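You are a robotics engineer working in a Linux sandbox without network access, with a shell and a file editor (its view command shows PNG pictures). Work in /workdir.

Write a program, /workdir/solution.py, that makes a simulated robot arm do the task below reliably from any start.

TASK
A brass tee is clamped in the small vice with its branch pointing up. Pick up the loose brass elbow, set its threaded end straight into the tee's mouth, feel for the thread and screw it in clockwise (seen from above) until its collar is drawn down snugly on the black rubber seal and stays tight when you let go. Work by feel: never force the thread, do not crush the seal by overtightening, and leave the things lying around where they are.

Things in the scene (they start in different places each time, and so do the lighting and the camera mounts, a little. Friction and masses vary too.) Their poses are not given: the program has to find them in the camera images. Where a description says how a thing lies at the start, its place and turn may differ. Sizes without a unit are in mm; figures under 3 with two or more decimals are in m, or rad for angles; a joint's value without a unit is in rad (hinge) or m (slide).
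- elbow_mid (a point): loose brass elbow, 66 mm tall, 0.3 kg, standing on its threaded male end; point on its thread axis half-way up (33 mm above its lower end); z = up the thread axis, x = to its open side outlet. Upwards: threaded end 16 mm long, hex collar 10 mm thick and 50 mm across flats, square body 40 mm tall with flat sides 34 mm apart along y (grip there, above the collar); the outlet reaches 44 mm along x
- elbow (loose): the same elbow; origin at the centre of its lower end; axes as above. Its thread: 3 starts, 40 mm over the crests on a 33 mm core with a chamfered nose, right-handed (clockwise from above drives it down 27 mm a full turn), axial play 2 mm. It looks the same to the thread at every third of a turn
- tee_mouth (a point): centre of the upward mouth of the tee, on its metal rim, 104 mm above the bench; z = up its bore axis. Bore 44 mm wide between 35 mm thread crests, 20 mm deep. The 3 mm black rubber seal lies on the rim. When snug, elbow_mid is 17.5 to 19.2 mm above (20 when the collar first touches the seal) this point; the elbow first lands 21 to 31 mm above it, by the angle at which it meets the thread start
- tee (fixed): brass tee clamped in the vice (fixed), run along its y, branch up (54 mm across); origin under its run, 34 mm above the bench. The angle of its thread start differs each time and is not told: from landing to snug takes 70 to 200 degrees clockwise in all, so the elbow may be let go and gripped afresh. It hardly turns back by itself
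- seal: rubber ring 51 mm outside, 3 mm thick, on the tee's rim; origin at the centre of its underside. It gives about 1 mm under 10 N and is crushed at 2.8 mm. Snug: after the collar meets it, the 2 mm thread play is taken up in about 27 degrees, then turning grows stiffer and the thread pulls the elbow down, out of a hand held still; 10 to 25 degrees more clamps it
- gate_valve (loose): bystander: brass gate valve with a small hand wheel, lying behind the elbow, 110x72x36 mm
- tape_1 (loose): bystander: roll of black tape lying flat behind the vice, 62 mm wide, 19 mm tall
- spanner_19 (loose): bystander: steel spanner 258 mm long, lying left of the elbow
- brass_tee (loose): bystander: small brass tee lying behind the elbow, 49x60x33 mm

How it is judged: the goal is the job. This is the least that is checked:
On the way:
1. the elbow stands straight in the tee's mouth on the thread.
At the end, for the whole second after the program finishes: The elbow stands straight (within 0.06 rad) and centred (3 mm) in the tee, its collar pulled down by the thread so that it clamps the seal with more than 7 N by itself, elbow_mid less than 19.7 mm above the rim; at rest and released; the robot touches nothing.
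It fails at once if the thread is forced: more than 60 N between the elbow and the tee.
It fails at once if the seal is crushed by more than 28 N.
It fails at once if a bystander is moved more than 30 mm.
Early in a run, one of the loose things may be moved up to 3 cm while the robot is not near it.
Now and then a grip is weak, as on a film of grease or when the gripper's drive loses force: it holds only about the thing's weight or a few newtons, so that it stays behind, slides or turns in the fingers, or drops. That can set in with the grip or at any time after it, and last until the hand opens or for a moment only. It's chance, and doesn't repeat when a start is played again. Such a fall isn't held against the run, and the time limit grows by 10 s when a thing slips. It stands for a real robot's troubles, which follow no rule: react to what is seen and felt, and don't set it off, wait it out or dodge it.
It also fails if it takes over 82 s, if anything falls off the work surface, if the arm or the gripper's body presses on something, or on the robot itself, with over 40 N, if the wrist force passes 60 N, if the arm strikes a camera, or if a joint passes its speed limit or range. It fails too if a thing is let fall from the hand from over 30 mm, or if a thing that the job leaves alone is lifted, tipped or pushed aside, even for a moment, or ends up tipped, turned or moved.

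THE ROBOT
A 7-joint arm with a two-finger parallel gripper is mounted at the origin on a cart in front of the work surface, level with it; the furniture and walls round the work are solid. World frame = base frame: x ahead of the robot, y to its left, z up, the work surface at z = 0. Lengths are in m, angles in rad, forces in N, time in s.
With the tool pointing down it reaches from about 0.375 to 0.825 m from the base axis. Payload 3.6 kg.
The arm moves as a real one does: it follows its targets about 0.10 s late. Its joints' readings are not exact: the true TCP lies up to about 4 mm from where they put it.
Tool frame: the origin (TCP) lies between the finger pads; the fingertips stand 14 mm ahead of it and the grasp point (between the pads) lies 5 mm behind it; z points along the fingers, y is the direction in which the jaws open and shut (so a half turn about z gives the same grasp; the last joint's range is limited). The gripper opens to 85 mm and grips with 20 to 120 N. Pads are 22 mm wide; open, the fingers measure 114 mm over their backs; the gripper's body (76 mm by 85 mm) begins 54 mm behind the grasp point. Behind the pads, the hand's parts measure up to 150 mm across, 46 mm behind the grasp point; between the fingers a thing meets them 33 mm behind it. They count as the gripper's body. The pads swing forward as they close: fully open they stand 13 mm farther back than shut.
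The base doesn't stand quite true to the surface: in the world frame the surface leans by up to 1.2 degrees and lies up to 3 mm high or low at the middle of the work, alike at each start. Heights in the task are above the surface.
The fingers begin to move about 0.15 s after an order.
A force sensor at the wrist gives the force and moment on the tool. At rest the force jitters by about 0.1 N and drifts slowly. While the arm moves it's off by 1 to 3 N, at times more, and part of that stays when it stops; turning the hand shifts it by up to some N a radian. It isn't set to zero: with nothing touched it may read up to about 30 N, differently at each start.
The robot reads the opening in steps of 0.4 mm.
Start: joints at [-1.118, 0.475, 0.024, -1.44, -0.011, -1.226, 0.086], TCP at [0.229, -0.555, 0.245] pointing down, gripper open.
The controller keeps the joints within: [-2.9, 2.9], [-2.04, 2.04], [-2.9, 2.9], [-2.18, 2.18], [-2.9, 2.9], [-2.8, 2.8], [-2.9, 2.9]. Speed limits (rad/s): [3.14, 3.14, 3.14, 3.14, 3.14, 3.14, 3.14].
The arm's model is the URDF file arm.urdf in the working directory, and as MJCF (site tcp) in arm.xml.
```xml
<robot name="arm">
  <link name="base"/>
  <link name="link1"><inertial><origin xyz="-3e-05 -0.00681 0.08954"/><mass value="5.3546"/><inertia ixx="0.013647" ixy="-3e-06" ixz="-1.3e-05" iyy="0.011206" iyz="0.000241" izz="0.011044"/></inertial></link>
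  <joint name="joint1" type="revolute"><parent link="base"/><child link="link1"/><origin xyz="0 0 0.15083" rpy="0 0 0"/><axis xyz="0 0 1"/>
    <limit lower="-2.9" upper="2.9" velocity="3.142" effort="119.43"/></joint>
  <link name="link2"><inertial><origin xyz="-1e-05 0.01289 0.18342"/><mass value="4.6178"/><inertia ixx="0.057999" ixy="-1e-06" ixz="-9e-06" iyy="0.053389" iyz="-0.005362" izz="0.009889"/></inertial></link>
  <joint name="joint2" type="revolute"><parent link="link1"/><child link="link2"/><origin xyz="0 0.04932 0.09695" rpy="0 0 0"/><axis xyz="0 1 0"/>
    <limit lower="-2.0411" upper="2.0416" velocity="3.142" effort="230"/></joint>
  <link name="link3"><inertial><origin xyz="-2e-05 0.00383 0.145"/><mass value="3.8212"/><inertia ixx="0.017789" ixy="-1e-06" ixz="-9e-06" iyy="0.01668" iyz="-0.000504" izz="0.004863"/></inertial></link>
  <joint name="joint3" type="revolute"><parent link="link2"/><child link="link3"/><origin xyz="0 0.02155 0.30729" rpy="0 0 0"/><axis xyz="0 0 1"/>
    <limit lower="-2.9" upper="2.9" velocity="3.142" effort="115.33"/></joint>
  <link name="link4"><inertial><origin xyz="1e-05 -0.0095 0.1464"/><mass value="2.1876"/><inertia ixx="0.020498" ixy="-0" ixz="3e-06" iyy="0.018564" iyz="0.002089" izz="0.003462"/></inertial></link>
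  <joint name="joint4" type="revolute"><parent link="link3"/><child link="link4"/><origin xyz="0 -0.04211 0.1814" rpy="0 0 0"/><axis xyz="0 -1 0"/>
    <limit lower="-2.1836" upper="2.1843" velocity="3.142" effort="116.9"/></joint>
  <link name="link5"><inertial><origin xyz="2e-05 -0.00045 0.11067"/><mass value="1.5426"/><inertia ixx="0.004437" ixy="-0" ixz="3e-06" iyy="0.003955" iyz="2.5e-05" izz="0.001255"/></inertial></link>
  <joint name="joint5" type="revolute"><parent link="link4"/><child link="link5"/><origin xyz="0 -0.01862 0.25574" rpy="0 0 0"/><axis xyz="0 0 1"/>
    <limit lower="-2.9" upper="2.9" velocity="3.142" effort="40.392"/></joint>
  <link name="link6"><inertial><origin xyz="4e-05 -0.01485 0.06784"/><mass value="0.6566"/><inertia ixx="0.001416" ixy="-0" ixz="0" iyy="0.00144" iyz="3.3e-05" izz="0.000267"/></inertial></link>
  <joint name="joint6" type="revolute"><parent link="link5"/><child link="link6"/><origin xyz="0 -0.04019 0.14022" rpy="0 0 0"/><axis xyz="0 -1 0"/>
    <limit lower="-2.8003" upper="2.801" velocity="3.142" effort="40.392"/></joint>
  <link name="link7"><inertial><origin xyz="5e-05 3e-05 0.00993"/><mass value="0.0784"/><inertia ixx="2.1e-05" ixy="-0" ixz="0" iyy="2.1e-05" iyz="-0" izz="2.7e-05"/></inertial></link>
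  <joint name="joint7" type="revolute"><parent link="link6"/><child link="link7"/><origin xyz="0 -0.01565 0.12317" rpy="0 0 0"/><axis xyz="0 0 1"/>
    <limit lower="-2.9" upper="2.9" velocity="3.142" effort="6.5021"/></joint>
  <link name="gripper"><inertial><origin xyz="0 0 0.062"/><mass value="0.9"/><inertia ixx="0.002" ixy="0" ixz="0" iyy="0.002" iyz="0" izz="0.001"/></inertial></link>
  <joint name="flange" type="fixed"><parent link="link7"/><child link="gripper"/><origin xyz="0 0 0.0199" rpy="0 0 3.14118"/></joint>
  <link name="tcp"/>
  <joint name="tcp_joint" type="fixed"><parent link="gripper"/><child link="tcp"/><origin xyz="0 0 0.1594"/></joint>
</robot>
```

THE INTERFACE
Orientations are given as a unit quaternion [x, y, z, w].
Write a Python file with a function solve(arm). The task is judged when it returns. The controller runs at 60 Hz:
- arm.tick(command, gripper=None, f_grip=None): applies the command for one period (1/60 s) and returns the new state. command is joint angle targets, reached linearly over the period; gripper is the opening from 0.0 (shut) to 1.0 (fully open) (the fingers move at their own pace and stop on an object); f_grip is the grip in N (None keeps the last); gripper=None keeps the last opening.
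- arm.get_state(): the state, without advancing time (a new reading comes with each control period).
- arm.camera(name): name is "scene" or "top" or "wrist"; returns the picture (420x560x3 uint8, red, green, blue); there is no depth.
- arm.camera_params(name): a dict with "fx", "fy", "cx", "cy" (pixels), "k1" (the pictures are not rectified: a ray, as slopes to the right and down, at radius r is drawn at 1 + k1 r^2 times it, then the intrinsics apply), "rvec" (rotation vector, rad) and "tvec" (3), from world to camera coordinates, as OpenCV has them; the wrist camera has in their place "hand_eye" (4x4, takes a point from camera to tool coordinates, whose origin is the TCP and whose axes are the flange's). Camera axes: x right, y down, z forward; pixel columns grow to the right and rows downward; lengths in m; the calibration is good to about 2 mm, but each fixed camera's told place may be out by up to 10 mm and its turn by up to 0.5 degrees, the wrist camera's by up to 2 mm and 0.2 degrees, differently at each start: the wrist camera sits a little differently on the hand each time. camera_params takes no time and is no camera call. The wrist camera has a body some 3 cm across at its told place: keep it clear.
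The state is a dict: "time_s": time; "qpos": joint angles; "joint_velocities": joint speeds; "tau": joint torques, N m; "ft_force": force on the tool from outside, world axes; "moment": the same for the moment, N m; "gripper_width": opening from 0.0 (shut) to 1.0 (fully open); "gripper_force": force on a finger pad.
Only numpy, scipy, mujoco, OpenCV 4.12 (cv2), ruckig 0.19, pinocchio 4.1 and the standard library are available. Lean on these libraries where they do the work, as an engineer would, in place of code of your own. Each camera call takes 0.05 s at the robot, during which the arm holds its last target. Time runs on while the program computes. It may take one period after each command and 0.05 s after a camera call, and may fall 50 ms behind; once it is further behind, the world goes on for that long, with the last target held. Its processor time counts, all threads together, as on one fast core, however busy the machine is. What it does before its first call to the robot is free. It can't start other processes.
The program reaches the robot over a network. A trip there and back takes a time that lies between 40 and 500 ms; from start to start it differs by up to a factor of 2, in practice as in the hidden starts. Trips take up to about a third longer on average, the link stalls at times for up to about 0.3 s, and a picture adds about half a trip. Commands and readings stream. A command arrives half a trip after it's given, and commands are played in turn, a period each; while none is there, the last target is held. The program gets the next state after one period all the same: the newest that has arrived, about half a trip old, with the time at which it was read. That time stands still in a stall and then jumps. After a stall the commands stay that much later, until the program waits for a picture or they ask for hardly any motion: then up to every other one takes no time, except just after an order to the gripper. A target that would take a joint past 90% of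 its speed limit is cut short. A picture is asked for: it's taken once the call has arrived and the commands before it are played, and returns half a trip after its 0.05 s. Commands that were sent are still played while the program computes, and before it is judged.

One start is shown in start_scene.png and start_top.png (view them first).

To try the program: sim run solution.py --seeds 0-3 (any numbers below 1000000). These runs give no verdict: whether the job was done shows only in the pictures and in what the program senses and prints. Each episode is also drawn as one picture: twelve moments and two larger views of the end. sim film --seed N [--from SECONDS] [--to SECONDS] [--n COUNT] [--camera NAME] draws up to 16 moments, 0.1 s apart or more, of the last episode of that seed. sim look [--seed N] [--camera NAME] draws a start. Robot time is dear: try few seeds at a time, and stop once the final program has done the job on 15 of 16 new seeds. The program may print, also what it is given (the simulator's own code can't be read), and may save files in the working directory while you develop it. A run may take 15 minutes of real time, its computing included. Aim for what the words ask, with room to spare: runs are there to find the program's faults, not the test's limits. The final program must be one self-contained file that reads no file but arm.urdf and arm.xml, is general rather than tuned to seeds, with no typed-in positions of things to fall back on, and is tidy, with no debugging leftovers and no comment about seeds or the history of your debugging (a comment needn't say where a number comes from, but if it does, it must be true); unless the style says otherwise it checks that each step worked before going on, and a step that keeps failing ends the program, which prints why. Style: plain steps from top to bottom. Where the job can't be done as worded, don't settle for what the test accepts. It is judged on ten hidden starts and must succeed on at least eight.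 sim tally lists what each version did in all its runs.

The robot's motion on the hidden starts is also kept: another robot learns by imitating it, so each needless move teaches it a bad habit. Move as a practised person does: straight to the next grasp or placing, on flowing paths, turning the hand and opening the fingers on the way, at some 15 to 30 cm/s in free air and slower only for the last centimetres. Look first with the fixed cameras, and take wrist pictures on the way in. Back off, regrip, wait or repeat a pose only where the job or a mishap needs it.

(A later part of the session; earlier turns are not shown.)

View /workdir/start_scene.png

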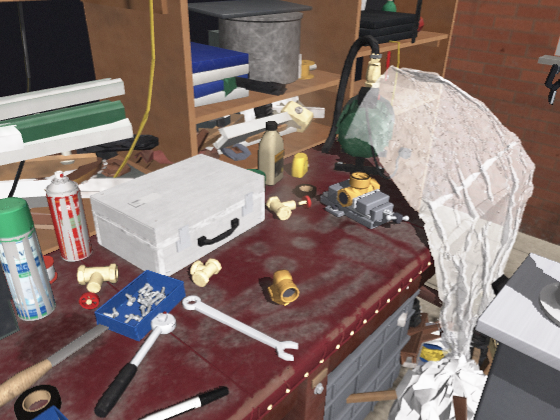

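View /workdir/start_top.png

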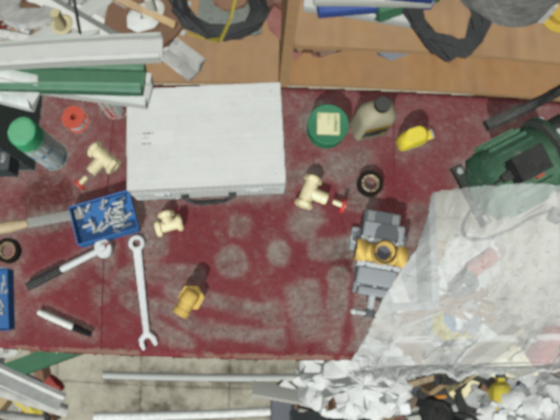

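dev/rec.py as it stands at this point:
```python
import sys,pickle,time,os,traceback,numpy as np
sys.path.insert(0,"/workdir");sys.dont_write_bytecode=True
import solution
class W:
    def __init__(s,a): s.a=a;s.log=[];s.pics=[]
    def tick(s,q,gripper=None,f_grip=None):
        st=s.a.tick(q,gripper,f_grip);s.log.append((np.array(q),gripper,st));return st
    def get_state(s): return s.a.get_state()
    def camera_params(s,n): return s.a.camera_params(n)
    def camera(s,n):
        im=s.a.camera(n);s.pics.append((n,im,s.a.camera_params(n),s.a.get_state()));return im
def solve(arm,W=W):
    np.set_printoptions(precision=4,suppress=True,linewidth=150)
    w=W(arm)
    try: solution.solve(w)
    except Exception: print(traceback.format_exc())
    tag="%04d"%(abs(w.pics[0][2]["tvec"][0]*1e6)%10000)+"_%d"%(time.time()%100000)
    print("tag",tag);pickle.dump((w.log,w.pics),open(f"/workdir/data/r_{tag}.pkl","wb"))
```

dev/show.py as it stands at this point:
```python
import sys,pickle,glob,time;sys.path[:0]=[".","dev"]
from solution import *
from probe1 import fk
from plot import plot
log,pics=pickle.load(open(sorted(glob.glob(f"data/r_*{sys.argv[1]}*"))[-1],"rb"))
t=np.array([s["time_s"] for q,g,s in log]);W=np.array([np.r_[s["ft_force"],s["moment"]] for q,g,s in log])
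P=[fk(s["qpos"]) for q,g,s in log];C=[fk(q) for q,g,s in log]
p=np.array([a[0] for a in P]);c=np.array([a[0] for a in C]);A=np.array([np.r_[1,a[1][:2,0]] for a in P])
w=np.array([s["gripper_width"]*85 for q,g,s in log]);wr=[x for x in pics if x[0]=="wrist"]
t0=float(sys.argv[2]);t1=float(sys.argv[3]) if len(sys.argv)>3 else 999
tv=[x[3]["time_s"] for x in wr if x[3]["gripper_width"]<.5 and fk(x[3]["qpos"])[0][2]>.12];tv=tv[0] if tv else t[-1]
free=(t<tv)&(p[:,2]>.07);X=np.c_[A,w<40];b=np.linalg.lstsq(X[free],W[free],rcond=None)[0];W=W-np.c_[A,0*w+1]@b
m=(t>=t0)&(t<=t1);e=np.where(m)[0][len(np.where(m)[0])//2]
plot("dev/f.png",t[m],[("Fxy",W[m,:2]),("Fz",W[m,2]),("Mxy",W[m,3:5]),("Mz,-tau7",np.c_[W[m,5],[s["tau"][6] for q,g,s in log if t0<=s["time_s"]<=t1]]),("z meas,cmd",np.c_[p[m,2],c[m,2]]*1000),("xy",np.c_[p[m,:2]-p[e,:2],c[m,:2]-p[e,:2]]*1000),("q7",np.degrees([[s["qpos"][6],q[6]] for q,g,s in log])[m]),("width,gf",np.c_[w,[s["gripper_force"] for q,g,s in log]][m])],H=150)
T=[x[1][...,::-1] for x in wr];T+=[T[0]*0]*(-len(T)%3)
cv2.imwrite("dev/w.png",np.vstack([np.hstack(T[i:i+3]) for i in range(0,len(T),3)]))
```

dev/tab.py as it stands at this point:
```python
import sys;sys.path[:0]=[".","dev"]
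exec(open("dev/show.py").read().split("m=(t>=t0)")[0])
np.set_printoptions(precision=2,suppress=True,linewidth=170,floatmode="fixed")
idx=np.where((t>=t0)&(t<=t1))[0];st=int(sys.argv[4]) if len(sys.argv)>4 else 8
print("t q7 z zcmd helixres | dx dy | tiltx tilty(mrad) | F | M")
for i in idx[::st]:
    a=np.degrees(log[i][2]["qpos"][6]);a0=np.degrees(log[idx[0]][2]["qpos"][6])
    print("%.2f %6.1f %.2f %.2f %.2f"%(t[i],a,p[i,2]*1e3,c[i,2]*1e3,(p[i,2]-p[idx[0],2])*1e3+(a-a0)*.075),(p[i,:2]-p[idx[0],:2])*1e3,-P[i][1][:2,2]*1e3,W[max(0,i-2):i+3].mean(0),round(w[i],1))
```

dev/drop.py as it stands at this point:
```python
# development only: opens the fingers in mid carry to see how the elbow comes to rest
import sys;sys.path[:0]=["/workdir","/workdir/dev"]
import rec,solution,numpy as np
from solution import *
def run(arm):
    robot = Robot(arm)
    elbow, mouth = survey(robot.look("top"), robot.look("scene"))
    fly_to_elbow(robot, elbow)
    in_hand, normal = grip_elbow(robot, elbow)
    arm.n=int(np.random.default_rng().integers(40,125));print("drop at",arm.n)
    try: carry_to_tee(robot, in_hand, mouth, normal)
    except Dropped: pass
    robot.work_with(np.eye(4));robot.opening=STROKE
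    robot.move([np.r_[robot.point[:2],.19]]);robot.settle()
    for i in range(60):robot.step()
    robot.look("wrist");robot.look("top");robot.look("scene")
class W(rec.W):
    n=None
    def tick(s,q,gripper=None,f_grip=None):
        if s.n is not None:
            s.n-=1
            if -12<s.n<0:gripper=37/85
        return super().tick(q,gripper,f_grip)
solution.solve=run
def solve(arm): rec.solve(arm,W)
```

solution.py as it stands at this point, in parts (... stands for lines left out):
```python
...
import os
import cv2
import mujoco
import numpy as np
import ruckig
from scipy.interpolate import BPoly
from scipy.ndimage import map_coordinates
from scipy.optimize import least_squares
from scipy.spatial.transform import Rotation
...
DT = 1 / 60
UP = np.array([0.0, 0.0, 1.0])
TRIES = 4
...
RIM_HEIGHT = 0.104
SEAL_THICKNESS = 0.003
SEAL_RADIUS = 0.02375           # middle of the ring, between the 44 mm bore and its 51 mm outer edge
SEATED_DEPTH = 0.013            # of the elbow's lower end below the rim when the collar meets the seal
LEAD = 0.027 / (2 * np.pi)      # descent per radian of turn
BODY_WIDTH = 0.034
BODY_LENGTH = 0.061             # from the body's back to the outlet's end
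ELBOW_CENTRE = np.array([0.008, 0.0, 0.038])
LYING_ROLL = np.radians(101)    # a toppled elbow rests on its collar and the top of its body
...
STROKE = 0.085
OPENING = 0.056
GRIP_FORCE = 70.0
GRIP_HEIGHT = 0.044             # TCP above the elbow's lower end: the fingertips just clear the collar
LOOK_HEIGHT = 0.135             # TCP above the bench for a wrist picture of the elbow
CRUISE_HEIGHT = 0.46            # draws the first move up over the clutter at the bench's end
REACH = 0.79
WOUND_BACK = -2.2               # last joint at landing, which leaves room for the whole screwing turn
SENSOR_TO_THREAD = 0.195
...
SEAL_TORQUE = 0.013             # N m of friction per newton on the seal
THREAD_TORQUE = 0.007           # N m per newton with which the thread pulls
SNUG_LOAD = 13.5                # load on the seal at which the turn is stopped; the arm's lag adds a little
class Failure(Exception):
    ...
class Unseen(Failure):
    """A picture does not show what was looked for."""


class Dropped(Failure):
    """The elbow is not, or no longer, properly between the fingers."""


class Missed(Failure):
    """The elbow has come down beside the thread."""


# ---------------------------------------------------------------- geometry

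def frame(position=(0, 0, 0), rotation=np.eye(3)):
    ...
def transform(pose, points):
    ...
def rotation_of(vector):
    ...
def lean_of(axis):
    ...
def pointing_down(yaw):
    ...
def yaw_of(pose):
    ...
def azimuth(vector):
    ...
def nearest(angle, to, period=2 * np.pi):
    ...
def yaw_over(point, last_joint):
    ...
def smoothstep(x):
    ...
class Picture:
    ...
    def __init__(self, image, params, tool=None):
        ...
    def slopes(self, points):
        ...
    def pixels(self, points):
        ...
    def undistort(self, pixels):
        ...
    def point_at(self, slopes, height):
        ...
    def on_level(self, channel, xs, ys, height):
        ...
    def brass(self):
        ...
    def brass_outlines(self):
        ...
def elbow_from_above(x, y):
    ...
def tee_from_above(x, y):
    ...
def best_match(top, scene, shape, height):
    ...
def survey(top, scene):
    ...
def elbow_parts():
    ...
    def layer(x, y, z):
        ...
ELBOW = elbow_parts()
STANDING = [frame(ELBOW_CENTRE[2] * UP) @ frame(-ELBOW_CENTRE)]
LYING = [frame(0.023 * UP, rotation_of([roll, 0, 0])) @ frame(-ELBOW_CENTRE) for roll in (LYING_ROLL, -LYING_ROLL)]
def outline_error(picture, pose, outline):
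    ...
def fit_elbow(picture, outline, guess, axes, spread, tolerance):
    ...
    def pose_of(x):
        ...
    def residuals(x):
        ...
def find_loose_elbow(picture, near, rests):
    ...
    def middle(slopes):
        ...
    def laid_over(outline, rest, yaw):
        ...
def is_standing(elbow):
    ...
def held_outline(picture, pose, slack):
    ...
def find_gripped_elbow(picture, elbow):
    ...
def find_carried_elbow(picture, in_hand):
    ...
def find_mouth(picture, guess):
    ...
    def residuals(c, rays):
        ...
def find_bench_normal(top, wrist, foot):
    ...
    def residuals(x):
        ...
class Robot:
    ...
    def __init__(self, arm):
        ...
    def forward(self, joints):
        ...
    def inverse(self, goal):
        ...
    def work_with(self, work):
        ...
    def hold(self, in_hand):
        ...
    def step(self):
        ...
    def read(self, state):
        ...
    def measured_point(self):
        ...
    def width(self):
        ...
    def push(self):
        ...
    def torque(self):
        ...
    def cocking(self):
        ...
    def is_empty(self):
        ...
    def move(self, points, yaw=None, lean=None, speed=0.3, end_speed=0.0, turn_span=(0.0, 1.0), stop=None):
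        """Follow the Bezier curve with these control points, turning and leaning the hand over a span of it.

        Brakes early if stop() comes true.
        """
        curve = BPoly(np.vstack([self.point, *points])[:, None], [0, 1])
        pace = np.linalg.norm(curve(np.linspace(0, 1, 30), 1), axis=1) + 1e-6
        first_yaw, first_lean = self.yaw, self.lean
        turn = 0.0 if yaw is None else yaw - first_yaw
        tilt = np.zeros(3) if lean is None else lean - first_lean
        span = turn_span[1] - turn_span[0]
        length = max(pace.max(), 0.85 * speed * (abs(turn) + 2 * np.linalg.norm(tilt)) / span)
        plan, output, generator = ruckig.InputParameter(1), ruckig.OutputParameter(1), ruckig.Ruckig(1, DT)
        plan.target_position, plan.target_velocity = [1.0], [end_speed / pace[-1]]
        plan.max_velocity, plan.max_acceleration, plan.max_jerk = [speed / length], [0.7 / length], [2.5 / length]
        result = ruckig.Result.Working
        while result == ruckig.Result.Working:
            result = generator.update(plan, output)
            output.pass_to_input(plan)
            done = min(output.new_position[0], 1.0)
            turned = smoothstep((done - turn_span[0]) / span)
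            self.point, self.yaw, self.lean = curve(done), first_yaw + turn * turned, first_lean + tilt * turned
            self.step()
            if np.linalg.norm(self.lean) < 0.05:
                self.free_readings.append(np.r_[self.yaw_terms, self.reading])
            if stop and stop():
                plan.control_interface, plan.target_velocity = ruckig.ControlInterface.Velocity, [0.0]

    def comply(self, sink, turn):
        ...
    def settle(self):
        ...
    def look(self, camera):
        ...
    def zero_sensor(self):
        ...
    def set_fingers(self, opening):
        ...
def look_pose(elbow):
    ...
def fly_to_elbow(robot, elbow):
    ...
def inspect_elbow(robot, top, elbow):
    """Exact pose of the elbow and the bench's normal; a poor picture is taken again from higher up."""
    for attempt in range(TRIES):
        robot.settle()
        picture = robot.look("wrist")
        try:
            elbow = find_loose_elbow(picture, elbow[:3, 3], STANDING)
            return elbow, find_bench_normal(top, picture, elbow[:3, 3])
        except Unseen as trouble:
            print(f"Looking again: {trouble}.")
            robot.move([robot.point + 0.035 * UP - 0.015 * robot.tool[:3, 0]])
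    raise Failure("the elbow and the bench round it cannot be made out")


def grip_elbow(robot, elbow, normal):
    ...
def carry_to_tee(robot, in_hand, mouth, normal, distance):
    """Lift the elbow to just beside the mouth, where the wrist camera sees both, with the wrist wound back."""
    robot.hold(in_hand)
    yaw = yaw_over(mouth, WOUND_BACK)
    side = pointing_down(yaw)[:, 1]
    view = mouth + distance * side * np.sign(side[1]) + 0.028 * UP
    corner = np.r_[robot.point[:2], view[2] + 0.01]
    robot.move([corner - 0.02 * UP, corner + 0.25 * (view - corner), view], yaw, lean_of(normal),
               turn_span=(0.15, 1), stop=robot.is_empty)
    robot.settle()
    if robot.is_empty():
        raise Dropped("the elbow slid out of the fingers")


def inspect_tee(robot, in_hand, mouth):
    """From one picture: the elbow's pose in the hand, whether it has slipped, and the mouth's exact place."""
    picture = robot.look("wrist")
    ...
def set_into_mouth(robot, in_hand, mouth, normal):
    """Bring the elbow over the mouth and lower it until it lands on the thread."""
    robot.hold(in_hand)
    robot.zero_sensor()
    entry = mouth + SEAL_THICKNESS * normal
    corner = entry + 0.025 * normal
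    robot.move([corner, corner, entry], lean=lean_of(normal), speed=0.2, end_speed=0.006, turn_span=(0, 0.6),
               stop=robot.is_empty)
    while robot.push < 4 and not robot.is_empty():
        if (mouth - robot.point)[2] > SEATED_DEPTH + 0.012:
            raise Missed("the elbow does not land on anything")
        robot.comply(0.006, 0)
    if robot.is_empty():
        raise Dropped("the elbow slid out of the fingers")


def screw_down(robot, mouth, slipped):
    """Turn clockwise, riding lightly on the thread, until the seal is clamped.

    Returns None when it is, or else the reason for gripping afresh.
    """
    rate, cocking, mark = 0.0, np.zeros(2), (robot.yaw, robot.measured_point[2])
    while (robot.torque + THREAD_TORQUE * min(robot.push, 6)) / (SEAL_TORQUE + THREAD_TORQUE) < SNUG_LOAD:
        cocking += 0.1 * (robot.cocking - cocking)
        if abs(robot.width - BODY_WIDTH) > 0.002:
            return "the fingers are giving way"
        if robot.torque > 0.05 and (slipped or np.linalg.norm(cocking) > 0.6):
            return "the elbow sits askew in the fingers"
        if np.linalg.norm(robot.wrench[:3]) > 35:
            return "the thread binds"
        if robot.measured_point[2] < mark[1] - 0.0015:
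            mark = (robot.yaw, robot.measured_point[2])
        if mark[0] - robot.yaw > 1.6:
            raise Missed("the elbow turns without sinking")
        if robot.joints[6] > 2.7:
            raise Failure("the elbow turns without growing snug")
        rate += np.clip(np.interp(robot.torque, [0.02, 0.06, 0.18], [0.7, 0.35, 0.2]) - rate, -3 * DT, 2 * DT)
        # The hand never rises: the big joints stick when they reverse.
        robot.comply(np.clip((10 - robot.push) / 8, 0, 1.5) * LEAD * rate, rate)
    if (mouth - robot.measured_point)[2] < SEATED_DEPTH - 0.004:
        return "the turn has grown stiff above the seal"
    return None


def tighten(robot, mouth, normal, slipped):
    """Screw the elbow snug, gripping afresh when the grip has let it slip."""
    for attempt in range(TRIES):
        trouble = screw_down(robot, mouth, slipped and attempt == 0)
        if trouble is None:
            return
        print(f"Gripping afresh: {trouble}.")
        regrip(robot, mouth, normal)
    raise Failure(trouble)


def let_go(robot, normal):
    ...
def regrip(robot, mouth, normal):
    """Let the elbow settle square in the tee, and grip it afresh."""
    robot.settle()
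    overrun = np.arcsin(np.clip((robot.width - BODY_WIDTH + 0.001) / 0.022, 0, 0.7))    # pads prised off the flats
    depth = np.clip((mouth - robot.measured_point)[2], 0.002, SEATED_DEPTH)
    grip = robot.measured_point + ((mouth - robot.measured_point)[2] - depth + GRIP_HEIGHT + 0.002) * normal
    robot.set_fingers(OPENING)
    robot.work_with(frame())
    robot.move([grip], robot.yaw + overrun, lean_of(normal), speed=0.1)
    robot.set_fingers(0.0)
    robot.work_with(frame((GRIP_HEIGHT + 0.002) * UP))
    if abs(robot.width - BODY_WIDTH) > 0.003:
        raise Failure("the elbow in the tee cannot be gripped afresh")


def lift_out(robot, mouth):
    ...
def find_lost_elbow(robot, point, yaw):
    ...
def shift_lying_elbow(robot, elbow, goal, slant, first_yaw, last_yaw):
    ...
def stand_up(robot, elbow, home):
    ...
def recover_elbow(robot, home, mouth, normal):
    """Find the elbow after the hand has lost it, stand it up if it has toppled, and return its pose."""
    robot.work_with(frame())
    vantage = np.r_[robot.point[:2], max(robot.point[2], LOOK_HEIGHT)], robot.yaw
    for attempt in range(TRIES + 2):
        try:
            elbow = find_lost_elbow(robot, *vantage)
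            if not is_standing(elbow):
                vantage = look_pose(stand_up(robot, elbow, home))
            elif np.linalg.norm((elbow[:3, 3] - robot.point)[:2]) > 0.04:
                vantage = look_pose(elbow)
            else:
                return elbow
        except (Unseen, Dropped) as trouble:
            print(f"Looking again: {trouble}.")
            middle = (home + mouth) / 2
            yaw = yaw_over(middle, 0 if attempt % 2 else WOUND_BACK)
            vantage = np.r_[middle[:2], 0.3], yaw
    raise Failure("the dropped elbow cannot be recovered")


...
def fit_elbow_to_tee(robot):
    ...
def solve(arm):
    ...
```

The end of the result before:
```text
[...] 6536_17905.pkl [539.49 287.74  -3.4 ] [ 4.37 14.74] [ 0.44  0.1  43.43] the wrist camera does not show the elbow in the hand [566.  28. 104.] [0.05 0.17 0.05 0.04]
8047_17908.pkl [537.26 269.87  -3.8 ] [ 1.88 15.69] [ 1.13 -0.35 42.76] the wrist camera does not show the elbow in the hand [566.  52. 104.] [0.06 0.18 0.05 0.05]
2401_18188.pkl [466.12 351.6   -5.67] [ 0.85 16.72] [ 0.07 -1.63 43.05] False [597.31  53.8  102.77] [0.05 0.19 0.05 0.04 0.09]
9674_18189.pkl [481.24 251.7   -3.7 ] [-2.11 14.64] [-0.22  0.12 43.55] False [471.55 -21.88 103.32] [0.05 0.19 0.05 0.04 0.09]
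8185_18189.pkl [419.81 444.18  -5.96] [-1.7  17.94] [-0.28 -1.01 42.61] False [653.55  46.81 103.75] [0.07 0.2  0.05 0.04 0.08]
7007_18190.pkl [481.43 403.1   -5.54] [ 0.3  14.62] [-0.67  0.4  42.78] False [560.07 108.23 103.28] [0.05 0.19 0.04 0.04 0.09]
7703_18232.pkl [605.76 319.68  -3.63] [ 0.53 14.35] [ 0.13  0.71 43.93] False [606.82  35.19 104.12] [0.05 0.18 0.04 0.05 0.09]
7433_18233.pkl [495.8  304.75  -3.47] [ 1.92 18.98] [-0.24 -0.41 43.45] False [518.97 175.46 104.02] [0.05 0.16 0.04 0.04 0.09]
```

```bash
cd /workdir; python - <<'E'
s=open("solution.py").read()
def rep(a,b):
    global s
    assert s.count(a)==1,a
    s=s.replace(a,b)
rep("length = max(pace.max(), 0.85","length = max(pace.max(), 0.005, 0.85")
rep('''    if robot.is_empty():
        raise Dropped("the elbow slid out of the fingers")


def screw_down''','''    if robot.is_empty():
        raise Dropped("the elbow slid out of the fingers")
    if (mouth - robot.measured_point)[2] < -0.0015:
        raise Missed("the elbow has landed on the rim")


def screw_down''')
rep("rate, cocking, mark = 0.0, np.zeros(2), (robot.yaw, robot.measured_point[2])","rate, cocking, free_yaw, mark = 0.0, np.zeros(2), robot.yaw, (robot.yaw, robot.measured_point[2])")
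rep("        if robot.measured_point[2] < mark[1]","        if robot.torque < 0.05:\n            free_yaw = robot.yaw\n        if robot.measured_point[2] < mark[1]")
rep("-3 * DT, 2 * DT)","-3 * DT, 0.8 * DT)")
rep('''    if (mouth - robot.measured_point)[2] < SEATED_DEPTH - 0.004:
        return "the turn has grown stiff above the seal"
''','''    if (mouth - robot.measured_point)[2] < SEATED_DEPTH - 0.004 and free_yaw - robot.yaw < 0.3:
        raise Jammed("the turn has suddenly grown stiff above the seal")
''')
rep('''class Missed(Failure):''','''class Jammed(Failure):
    """The elbow stands in the tee but cannot be brought snug."""


class Missed(Failure):''')
rep('raise Failure("the elbow turns without growing snug")','raise Jammed("the elbow turns without growing snug")')
rep("    raise Failure(trouble)\n","    raise Jammed(trouble)\n")
rep('raise Failure("the elbow in the tee cannot','raise Jammed("the elbow in the tee cannot')
rep('''            print(f"Looking again: {trouble}.")
    raise Failure("the elbow could not be started''','''            print(f"Looking again: {trouble}.")
        except Jammed:
            let_go(robot, normal)
            raise
    raise Failure("the elbow could not be started''')
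open("solution.py","w").write(s)
E
cat > dev/mk.py <<'E'
# writes fault-injection wrappers (development only)
base='''import sys;sys.path[:0]=["/workdir","/workdir/dev"]
import rec,solution,numpy as np
class W(rec.W):
    n=None;done=False
    def tick(s,q,gripper=None,f_grip=None):
        if s.n is None and s.log and s.log[-1][2]["gripper_force"]>50: s.n=0
        if s.n is not None:
            s.n+=1
%s
        return super().tick(q,gripper,f_grip)
%s
def solve(arm): rec.solve(arm,W)
'''
open("dev/f_drop.py","w").write(base%("            if T<s.n<T+12: gripper=37/85","T=int(np.random.default_rng().integers(45,95))"))
open("dev/f_stay.py","w").write(base%("            if 3<s.n<42: gripper=36/85",""))
open("dev/f_weak.py","w").write(base%("            if s.n>330 and not s.done:\n                f_grip=3\n                if gripper>.1: s.done=True",""))
open("dev/f_off.py","w").write(base%("","fm=solution.find_mouth;K=[0]\ndef off(p,g):\n    K[0]+=1;a=np.random.default_rng().uniform(0,6.28);print('off',a)\n    return fm(p,g)+(K[0]==1)*0.0028*np.array([np.cos(a),np.sin(a),0])\nsolution.find_mouth=off\nfc=solution.find_carried_elbow\nsolution.find_carried_elbow=lambda p,h:(fc(p,h)[0],True)"))
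E
python dev/mk.py; sim run dev/f_drop.py --seeds 1-2;  sim run dev/f_stay.py --seeds 3; sim run dev/f_weak.py --seeds 14;  sim run dev/f_off.py --seeds 15-16; python dev/ana.py 6
```

```text
seed 1: ran (63.94 s, 0.93 s of it while the program computed)
  peaks (forces smoothed over 0.04 s; joint_speed as a share of its limit): {'wrist_N': 13.7, 'joint_speed': 0.61}
  printed:
    Picking up again: the elbow slid out of the fingers.
    The elbow is screwed down snugly on the seal.
    tag 5259_18764
seed 2: ran (60.83 s, 0.78 s of it while the program computed)
  peaks (forces smoothed over 0.04 s; joint_speed as a share of its limit): {'wrist_N': 30.92, 'joint_speed': 0.56}
  printed:
    Picking up again: the elbow slid out of the fingers.
    The elbow is screwed down snugly on the seal.
    tag 3764_18767
seed 1 drawn, picture: /workdir/pics/film_31_1.png
seed 2 drawn, picture: /workdir/pics/film_31_2.png
2 run
seed 3: ran (28.54 s, 0.69 s of it while the program computed)
  peaks (forces smoothed over 0.04 s; joint_speed as a share of its limit): {'wrist_N': 9.5, 'joint_speed': 0.23}
  printed:
    Picking up again: the elbow slid out of the fingers.
    The elbow is screwed down snugly on the seal.
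    tag 8047_18849
seed 3 drawn, picture: /workdir/pics/film_32_3.png
1 run
seed 14: ran (22.66 s, 0.3 s of it while the program computed)
  peaks (forces smoothed over 0.04 s; joint_speed as a share of its limit): {'wrist_N': 9.86, 'joint_speed': 0.24}
  printed:
    The elbow is screwed down snugly on the seal.
    tag 5628_18906
seed 14 drawn, picture: /workdir/pics/film_33_14.png
1 run
seed 15: ran (24.8 s, 0.44 s of it while the program computed)
  peaks (forces smoothed over 0.04 s; joint_speed as a share of its limit): {'wrist_N': 21.79, 'joint_speed': 0.63}
  printed:
    off 3.4196323158734883
    Gripping afresh: the elbow sits askew in the fingers.
    The elbow is screwed down snugly on the seal.
    tag 7390_18962
seed 16: ran (23.62 s, 0.6 s of it while the program computed)
  peaks (forces smoothed over 0.04 s; joint_speed as a share of its limit): {'wrist_N': 19.35, 'joint_speed': 0.26}
  printed:
    off 1.9097499913034388
    Gripping afresh: the elbow sits askew in the fingers.
    The elbow is screwed down snugly on the seal.
    tag 3490_18969
seed 15 drawn, picture: /workdir/pics/film_35_15.png
seed 16 drawn, picture: /workdir/pics/film_35_16.png
2 run
5259_18764 k 0.0147 depth 1.58 (ramp 1.58) Mmax 0.314 Fz 3.2  Nm/mm 0.113  turn since touch 42  M/d 0.212 gf min 0 wrange 85.0
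3764_18767 k 0.0081 depth 6.00 (ramp 7.22) Mmax 0.374 Fz 2.5  Nm/mm 0.016  turn since touch 102  M/d 0.065 gf min 0 wrange 85.0
8047_18849 k 0.0187 depth 1.58 (ramp 1.53) Mmax 0.258 Fz 7.7  Nm/mm 0.118  turn since touch 41  M/d 0.197 gf min 0 wrange 85.0
5628_18906 k 0.0180 depth 1.83 (ramp 1.87) Mmax 0.267 Fz 8.1  Nm/mm 0.088  turn since touch 45  M/d 0.177 gf min 71 wrange 0.0
7390_18962 k 0.0231 depth 1.42 (ramp 1.32) Mmax 0.326 Fz -16.1  Nm/mm 0.500  turn since touch 21  M/d 0.150 gf min 0 wrange 23.0
3490_18969 k 0.0221 depth 1.44 (ramp 1.35) Mmax 0.358 Fz -7.3  Nm/mm 0.514  turn since touch 22  M/d 0.213 gf min 0 wrange 23.0
```

View /workdir/pics/film_31_2.png

```bash
cd /workdir; python dev/show.py 3764_18767 0; cp dev/f.png dev/f0.png; python dev/tab.py 3764_18767 53 58.5 10; python dev/tab.py 7390 14 22.6 12; python dev/show.py 7390 12
```

View /workdir/dev/f0.png

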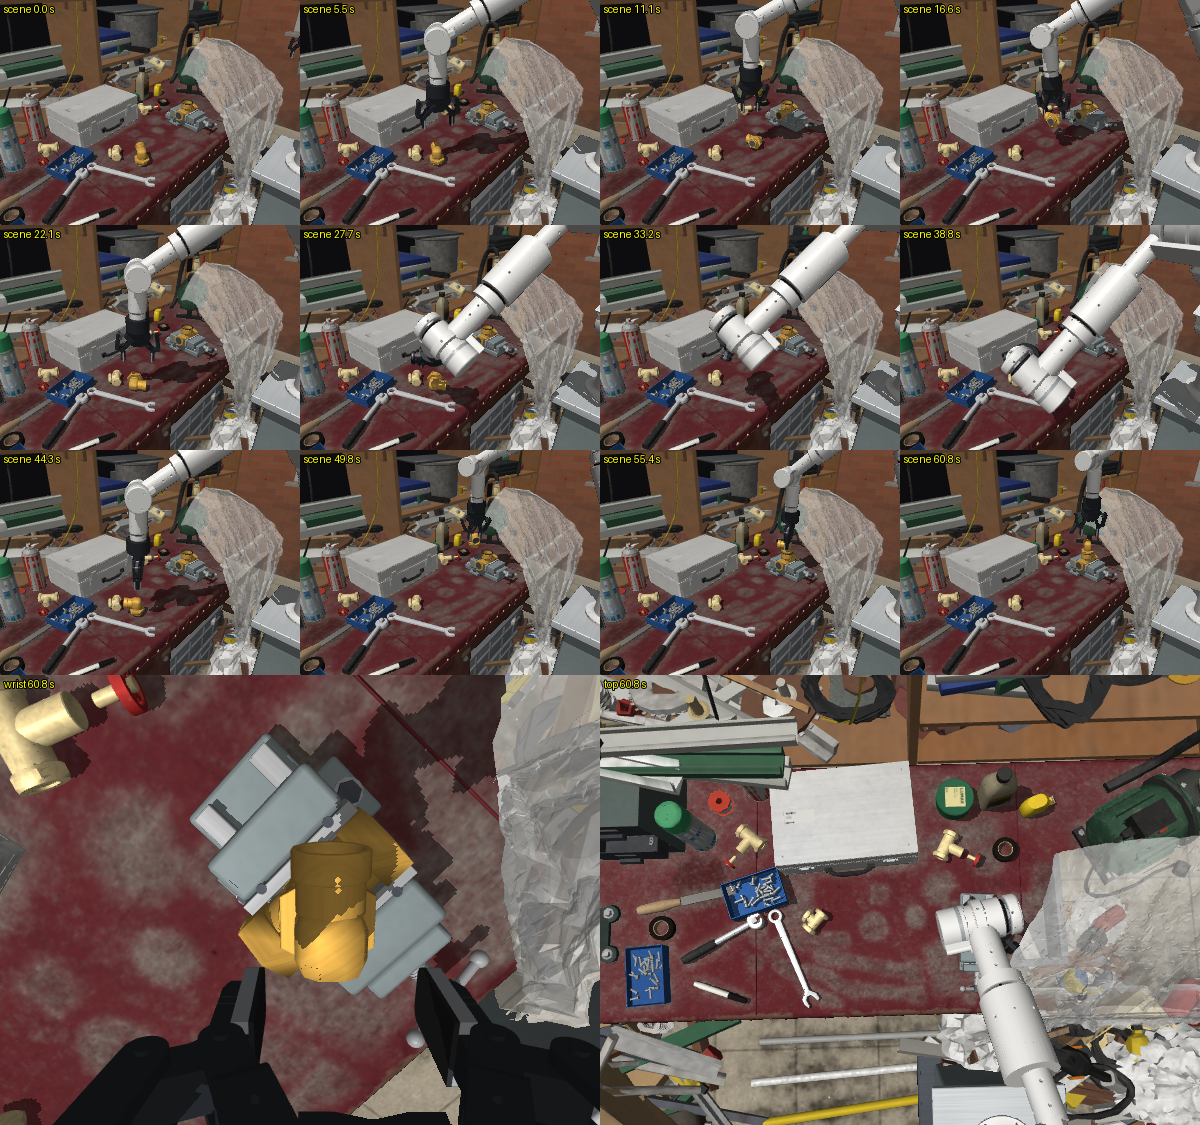

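```text
t q7 z zcmd helixres | dx dy | tiltx tilty(mrad) | F | M
53.01 -108.3 142.91 142.50 0.00 [0.00 0.00] [-3.34 15.18] [ 0.88  0.49  3.99  0.11 -0.00 -0.00] 33.0
53.17 -101.8 142.50 142.19 0.08 [-0.28 -0.22] [-2.24 15.38] [-0.45  1.11  4.28  0.06  0.01 -0.00] 33.0
53.34  -95.1 142.05 141.86 0.13 [-0.55 -0.50] [-1.12 15.56] [-0.69 -0.04  3.09  0.06  0.01 -0.00] 33.0
53.51  -88.4 141.60 141.48 0.18 [-0.76 -0.56] [-0.27 15.72] [-0.13 -0.12  1.50  0.02  0.01 -0.00] 33.0
53.67  -81.7 141.12 141.01 0.21 [-0.96 -0.60] [ 0.56 15.87] [ 0.12  0.89  2.28 -0.01  0.06  0.00] 33.0
53.84  -75.2 140.64 140.57 0.21 [-1.17 -0.65] [ 1.24 15.98] [-0.41  0.51  2.62 -0.06  0.24 -0.00] 33.0
54.01  -68.5 140.15 140.15 0.23 [-1.29 -0.66] [ 1.69 16.03] [-1.57 -0.47  3.07 -0.08  0.33 -0.00] 33.0
54.17  -61.9 139.68 139.75 0.26 [-1.38 -0.65] [ 2.04 16.04] [-2.28  0.03  2.74 -0.05  0.41  0.00] 33.0
54.34  -55.2 139.19 139.32 0.26 [-1.62 -0.69] [ 2.70 16.13] [-2.35 -0.63  2.31 -0.05  0.54  0.01] 33.0
54.51  -48.5 138.70 138.88 0.27 [-1.75 -0.72] [ 3.00 16.16] [-3.17  0.39  2.33 -0.08  0.57  0.00] 33.0
54.67  -41.8 138.22 138.44 0.30 [-1.81 -0.68] [ 3.10 16.09] [-1.69  1.19  2.59  0.01  0.60  0.00] 33.0
54.84  -35.1 137.73 138.00 0.31 [-2.02 -0.57] [ 3.52 16.11] [-3.30  1.12  2.72  0.06  0.70  0.01] 33.0
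55.01  -28.5 137.23 137.57 0.31 [-2.14 -0.61] [ 3.73 16.13] [-2.82  0.18  1.65  0.01  0.70  0.00] 33.0
55.17  -21.8 136.76 137.09 0.34 [-2.19 -0.54] [ 3.66 16.02] [-3.90  0.22  1.81  0.13  0.69  0.01] 33.0
55.34  -15.1 136.32 136.64 0.40 [-2.32  0.18] [ 3.58 16.02] [-2.93 -0.14  2.34  0.04  0.68  0.01] 33.0
55.51   -8.4 135.81 136.17 0.39 [-2.45  0.11] [ 3.70 16.01] [-2.29  0.65  0.97  0.02  0.65  0.00] 33.0
55.67   -1.8 135.31 135.63 0.40 [-2.43  0.00] [ 3.52 15.93] [-3.19  0.50  0.43  0.04  0.61 -0.00] 33.0
55.84    4.9 134.84 135.13 0.42 [-2.46  0.57] [ 3.30 15.84] [-2.80  1.08  2.35  0.02  0.59  0.01] 33.0
56.01   11.6 134.33 134.69 0.41 [-2.58  0.62] [ 3.38 15.83] [-3.67 -0.19  0.66 -0.00  0.56  0.00] 33.0
56.17   18.3 133.84 134.17 0.43 [-2.56  0.40] [ 3.07 15.72] [-1.52  0.86  0.90  0.03  0.47  0.00] 33.0
56.34   25.0 133.46 133.67 0.54 [-2.50  0.81] [ 2.63 15.58] [-2.19 -0.34  1.39  0.10  0.45  0.03] 33.0
56.51   31.1 133.22 133.37 0.76 [-2.52  1.05] [ 2.38 15.54] [-2.38  0.76  3.35  0.08  0.53  0.06] 33.0
56.67   35.3 133.11 133.22 0.97 [-2.52  1.08] [ 2.12 15.49] [-3.00  0.72  4.18  0.06  0.56  0.07] 33.0
56.84   38.6 133.04 133.10 1.15 [-2.50  1.08] [ 1.81 15.45] [-1.98  0.51  4.68  0.03  0.52  0.08] 33.0
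57.01   41.6 133.00 133.00 1.33 [-2.44  1.04] [ 1.46 15.59] [-2.19  0.45  5.65  0.04  0.48  0.08] 33.0
57.17   44.6 132.97 132.92 1.52 [-2.37  1.07] [ 1.15 15.57] [-2.23  0.29  5.11  0.06  0.45  0.09] 33.0
57.34   47.5 132.94 132.84 1.71 [-2.33  1.25] [ 0.86 15.52] [-1.28 -0.00  6.01  0.04  0.41  0.09] 33.0
57.51   50.5 132.85 132.78 1.85 [-2.34  1.41] [ 0.60 15.46] [-2.38  0.92  6.18  0.00  0.48  0.11] 33.0
57.67   53.3 132.72 132.72 1.93 [-2.33  1.12] [ 0.48 15.10] [-2.95  3.92  5.12  0.69  0.66  0.13] 33.0
57.84   55.8 132.57 132.65 1.97 [-2.40  0.65] [ 0.56 14.98] [-3.46  5.16  4.12  0.95  0.71  0.18] 33.0
58.01   57.9 132.45 132.57 2.01 [-2.43  0.62] [ 0.35 14.96] [-2.89  4.64  2.74  0.89  0.60  0.22] 33.0
58.17   59.9 132.34 132.51 2.04 [-2.42  0.65] [ 0.05 14.87] [-1.87  5.37  1.60  0.95  0.52  0.25] 33.0
58.34   60.7 132.25 132.51 2.02 [-2.12  0.06] [-0.77 15.36] [-0.22  1.29  0.90  0.12  0.04  0.05] 37.9
t q7 z zcmd helixres | dx dy | tiltx tilty(mrad) | F | M
14.00 -125.2 150.74 149.78 0.00 [0.00 0.00] [ 4.62 15.30] [-0.26 -0.08 -0.25  0.02 -0.01 -0.00] 33.0
14.20 -125.2 149.52 148.58 -1.22 [-0.02 -0.12] [ 4.68 15.27] [-0.06 -0.31 -0.19  0.02 -0.01  0.00] 33.0
14.40 -125.2 148.35 147.38 -2.39 [ 0.02 -0.22] [ 4.59 15.45] [ 0.13 -0.13  0.28  0.02 -0.01  0.00] 33.0
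14.60 -125.2 147.12 146.18 -3.62 [ 0.95 -0.09] [ 1.46 15.05] [ 0.03 -0.20 -0.10  0.04 -0.02 -0.00] 33.0
14.80 -125.2 146.12 144.98 -4.62 [ 0.75 -0.10] [ 2.36 15.10] [ 1.30 -0.02  1.22  0.08 -0.26  0.00] 33.0
15.00 -125.2 145.31 143.78 -5.43 [ 1.03 -0.20] [ 1.80 15.51] [ 2.81 -0.14  5.02  0.11 -0.52  0.00] 33.0
15.20 -125.1 145.06 143.67 -5.67 [ 1.17 -0.26] [ 1.41 15.65] [ 1.74  0.26 12.32  0.20 -0.20  0.01] 33.0
15.40 -123.9 145.01 143.67 -5.63 [ 1.22 -0.32] [ 1.34 15.82] [ 2.17 -0.21 12.33  0.12 -0.26  0.02] 33.0
15.60 -120.8 144.85 143.67 -5.57 [ 1.25 -0.34] [ 1.41 15.86] [ 2.09 -0.20 10.12  0.07 -0.38  0.03] 33.0
15.80 -115.9 144.58 143.60 -5.47 [ 1.28 -0.37] [ 1.57 15.89] [ 2.66 -0.05  7.24 -0.08 -0.57  0.02] 33.0
16.00 -109.2 144.18 143.36 -5.37 [ 1.28 -0.42] [ 2.01 16.08] [ 2.37 -2.77  5.26 -0.16 -0.65  0.03] 33.0
16.20 -101.3 143.63 142.94 -5.33 [ 1.25 -0.37] [ 2.47 16.03] [ 3.48 -0.43  2.59 -0.08 -0.72  0.03] 33.0
16.40  -93.3 143.04 142.36 -5.31 [ 1.32 -0.43] [ 2.59 16.00] [ 3.88  0.04  1.73 -0.11 -0.79  0.03] 33.0
16.60  -85.3 142.39 141.75 -5.35 [ 1.40 -0.36] [ 2.86 15.89] [ 3.28  0.22  2.02  0.09 -0.71  0.03] 33.0
16.80  -77.3 141.76 141.19 -5.38 [ 1.27 -0.31] [ 3.59 15.85] [ 2.18  0.59  3.12  0.23 -0.47  0.01] 33.0
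17.00  -69.2 141.17 140.67 -5.38 [ 1.35 -0.29] [ 3.64 15.82] [ 2.70  0.19  3.52  0.18 -0.53  0.02] 33.0
17.20  -61.2 140.56 140.14 -5.38 [ 1.30 -0.26] [ 4.00 15.78] [ 1.68  1.33  1.90  0.22 -0.45  0.01] 33.0
17.40  -53.2 139.97 139.56 -5.37 [ 1.22 -0.17] [ 4.42 15.79] [ 1.00  0.09  2.21  0.18 -0.39  0.02] 33.0
17.60  -45.2 139.34 138.94 -5.39 [ 1.32 -0.15] [ 4.25 15.72] [ 2.49  0.03  1.89  0.16 -0.47  0.02] 33.0
17.80  -37.1 138.72 138.33 -5.42 [ 1.27 -0.12] [ 4.50 15.68] [ 2.14  0.56  1.94  0.21 -0.38  0.01] 33.0
18.00  -29.1 138.11 137.75 -5.43 [ 1.34 -0.18] [ 4.42 15.66] [ 1.84  0.40  3.42  0.12 -0.43  0.02] 33.0
18.20  -21.1 137.50 137.18 -5.43 [ 1.37 -0.07] [ 4.47 15.57] [ 2.36  0.26  1.12  0.21 -0.42  0.01] 33.0
18.40  -13.1 136.90 136.53 -5.43 [1.24 0.08] [ 4.91 15.60] [ 2.25 -0.26  2.21  0.14 -0.30  0.01] 33.0
18.60   -5.1 136.43 135.98 -5.30 [ 1.49 -0.20] [ 4.35 15.53] [ 1.41  0.73  3.17  0.14 -0.34  0.06] 33.0
18.80    1.1 136.19 135.92 -5.08 [ 1.62 -0.16] [ 4.07 15.47] [ 1.53  0.70  5.52  0.20 -0.25  0.07] 33.0
19.00    1.7 136.14 135.92 -5.08 [ 1.62 -0.15] [ 4.09 15.49] [ 1.83  0.46  6.28  0.20 -0.28  0.08] 33.0
19.20    1.7 136.10 135.92 -5.13 [ 1.61 -0.15] [ 4.16 15.50] [ 1.87  0.27  6.40  0.16 -0.27  0.06] 33.0
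19.40    1.8 135.38 135.92 -5.83 [ 0.50 -0.36] [ 7.16 15.78] [ 0.23 -0.03  3.87 -0.01 -0.03  0.01] 55.6
19.60    1.8 135.37 136.76 -5.85 [ 0.50 -0.32] [ 7.20 15.77] [ 0.14  0.05  3.75 -0.01 -0.03  0.01] 56.0
19.80    1.8 135.37 139.12 -5.85 [-0.01 -0.38] [ 8.86 15.95] [-0.06 -0.09  4.04 -0.02 -0.03  0.00] 56.0
20.00    1.8 136.08 139.15 -5.14 [-0.42 -0.46] [11.37 16.28] [ 0.32 -0.14  3.99 -0.01 -0.03 -0.00] 56.0
20.20    1.7 137.96 139.15 -3.26 [ 0.86 -0.37] [ 7.29 15.99] [ 0.32 -0.27  3.67 -0.01 -0.03  0.00] 40.4
20.40    1.7 138.64 139.14 -2.59 [ 1.02 -0.29] [ 6.43 15.82] [ 0.33  0.59  2.09  0.14 -0.00 -0.00] 33.0
20.60    2.3 138.74 138.99 -2.45 [ 1.07 -0.25] [ 6.08 15.65] [ 0.59 -0.16  1.81  0.05 -0.02  0.02] 33.0
20.80    4.6 138.81 138.67 -2.20 [ 1.16 -0.23] [ 5.99 15.57] [ 0.49 -0.12  1.10  0.02 -0.00  0.00] 33.0
21.00    8.7 138.81 138.19 -1.89 [ 1.18 -0.21] [ 5.93 15.51] [ 1.00  0.55  0.94  0.07 -0.02  0.02] 33.0
21.20   14.6 138.65 137.57 -1.61 [1.36 0.13] [ 5.21 14.91] [ 0.41 -0.09 -3.75  0.24  0.06  0.09] 33.0
21.40   20.1 138.42 137.23 -1.42 [1.54 0.76] [ 4.50 14.74] [  0.45   0.42 -12.30   0.15   0.05   0.22] 33.0
21.60   23.0 138.28 136.97 -1.34 [1.57 0.89] [ 4.36 14.66] [  0.77   0.15 -17.25   0.12   0.05   0.31] 33.0
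21.80   25.3 138.05 136.72 -1.40 [1.61 0.96] [ 4.33 14.70] [ -0.59   0.45 -12.76   0.11   0.21   0.31] 33.0
22.00   27.6 137.79 136.46 -1.49 [1.75 1.02] [ 3.88 14.72] [-1.84  0.06 -4.68  0.06  0.58  0.29] 33.0
22.20   29.8 137.55 136.37 -1.56 [1.90 1.08] [ 3.29 15.05] [-3.25 -0.19  1.77  0.04  0.80  0.27] 33.0
22.40   30.5 137.32 136.37 -1.74 [3.78 0.41] [-2.76 14.99] [ 1.25 -0.41  4.46 -0.01 -0.06  0.00] 48.5
22.60   30.3 136.97 136.61 -2.10 [ 2.41 -3.41] [ 2.15 15.73] [ 0.91 -1.11  3.99 -0.04 -0.03  0.00] 56.0
```

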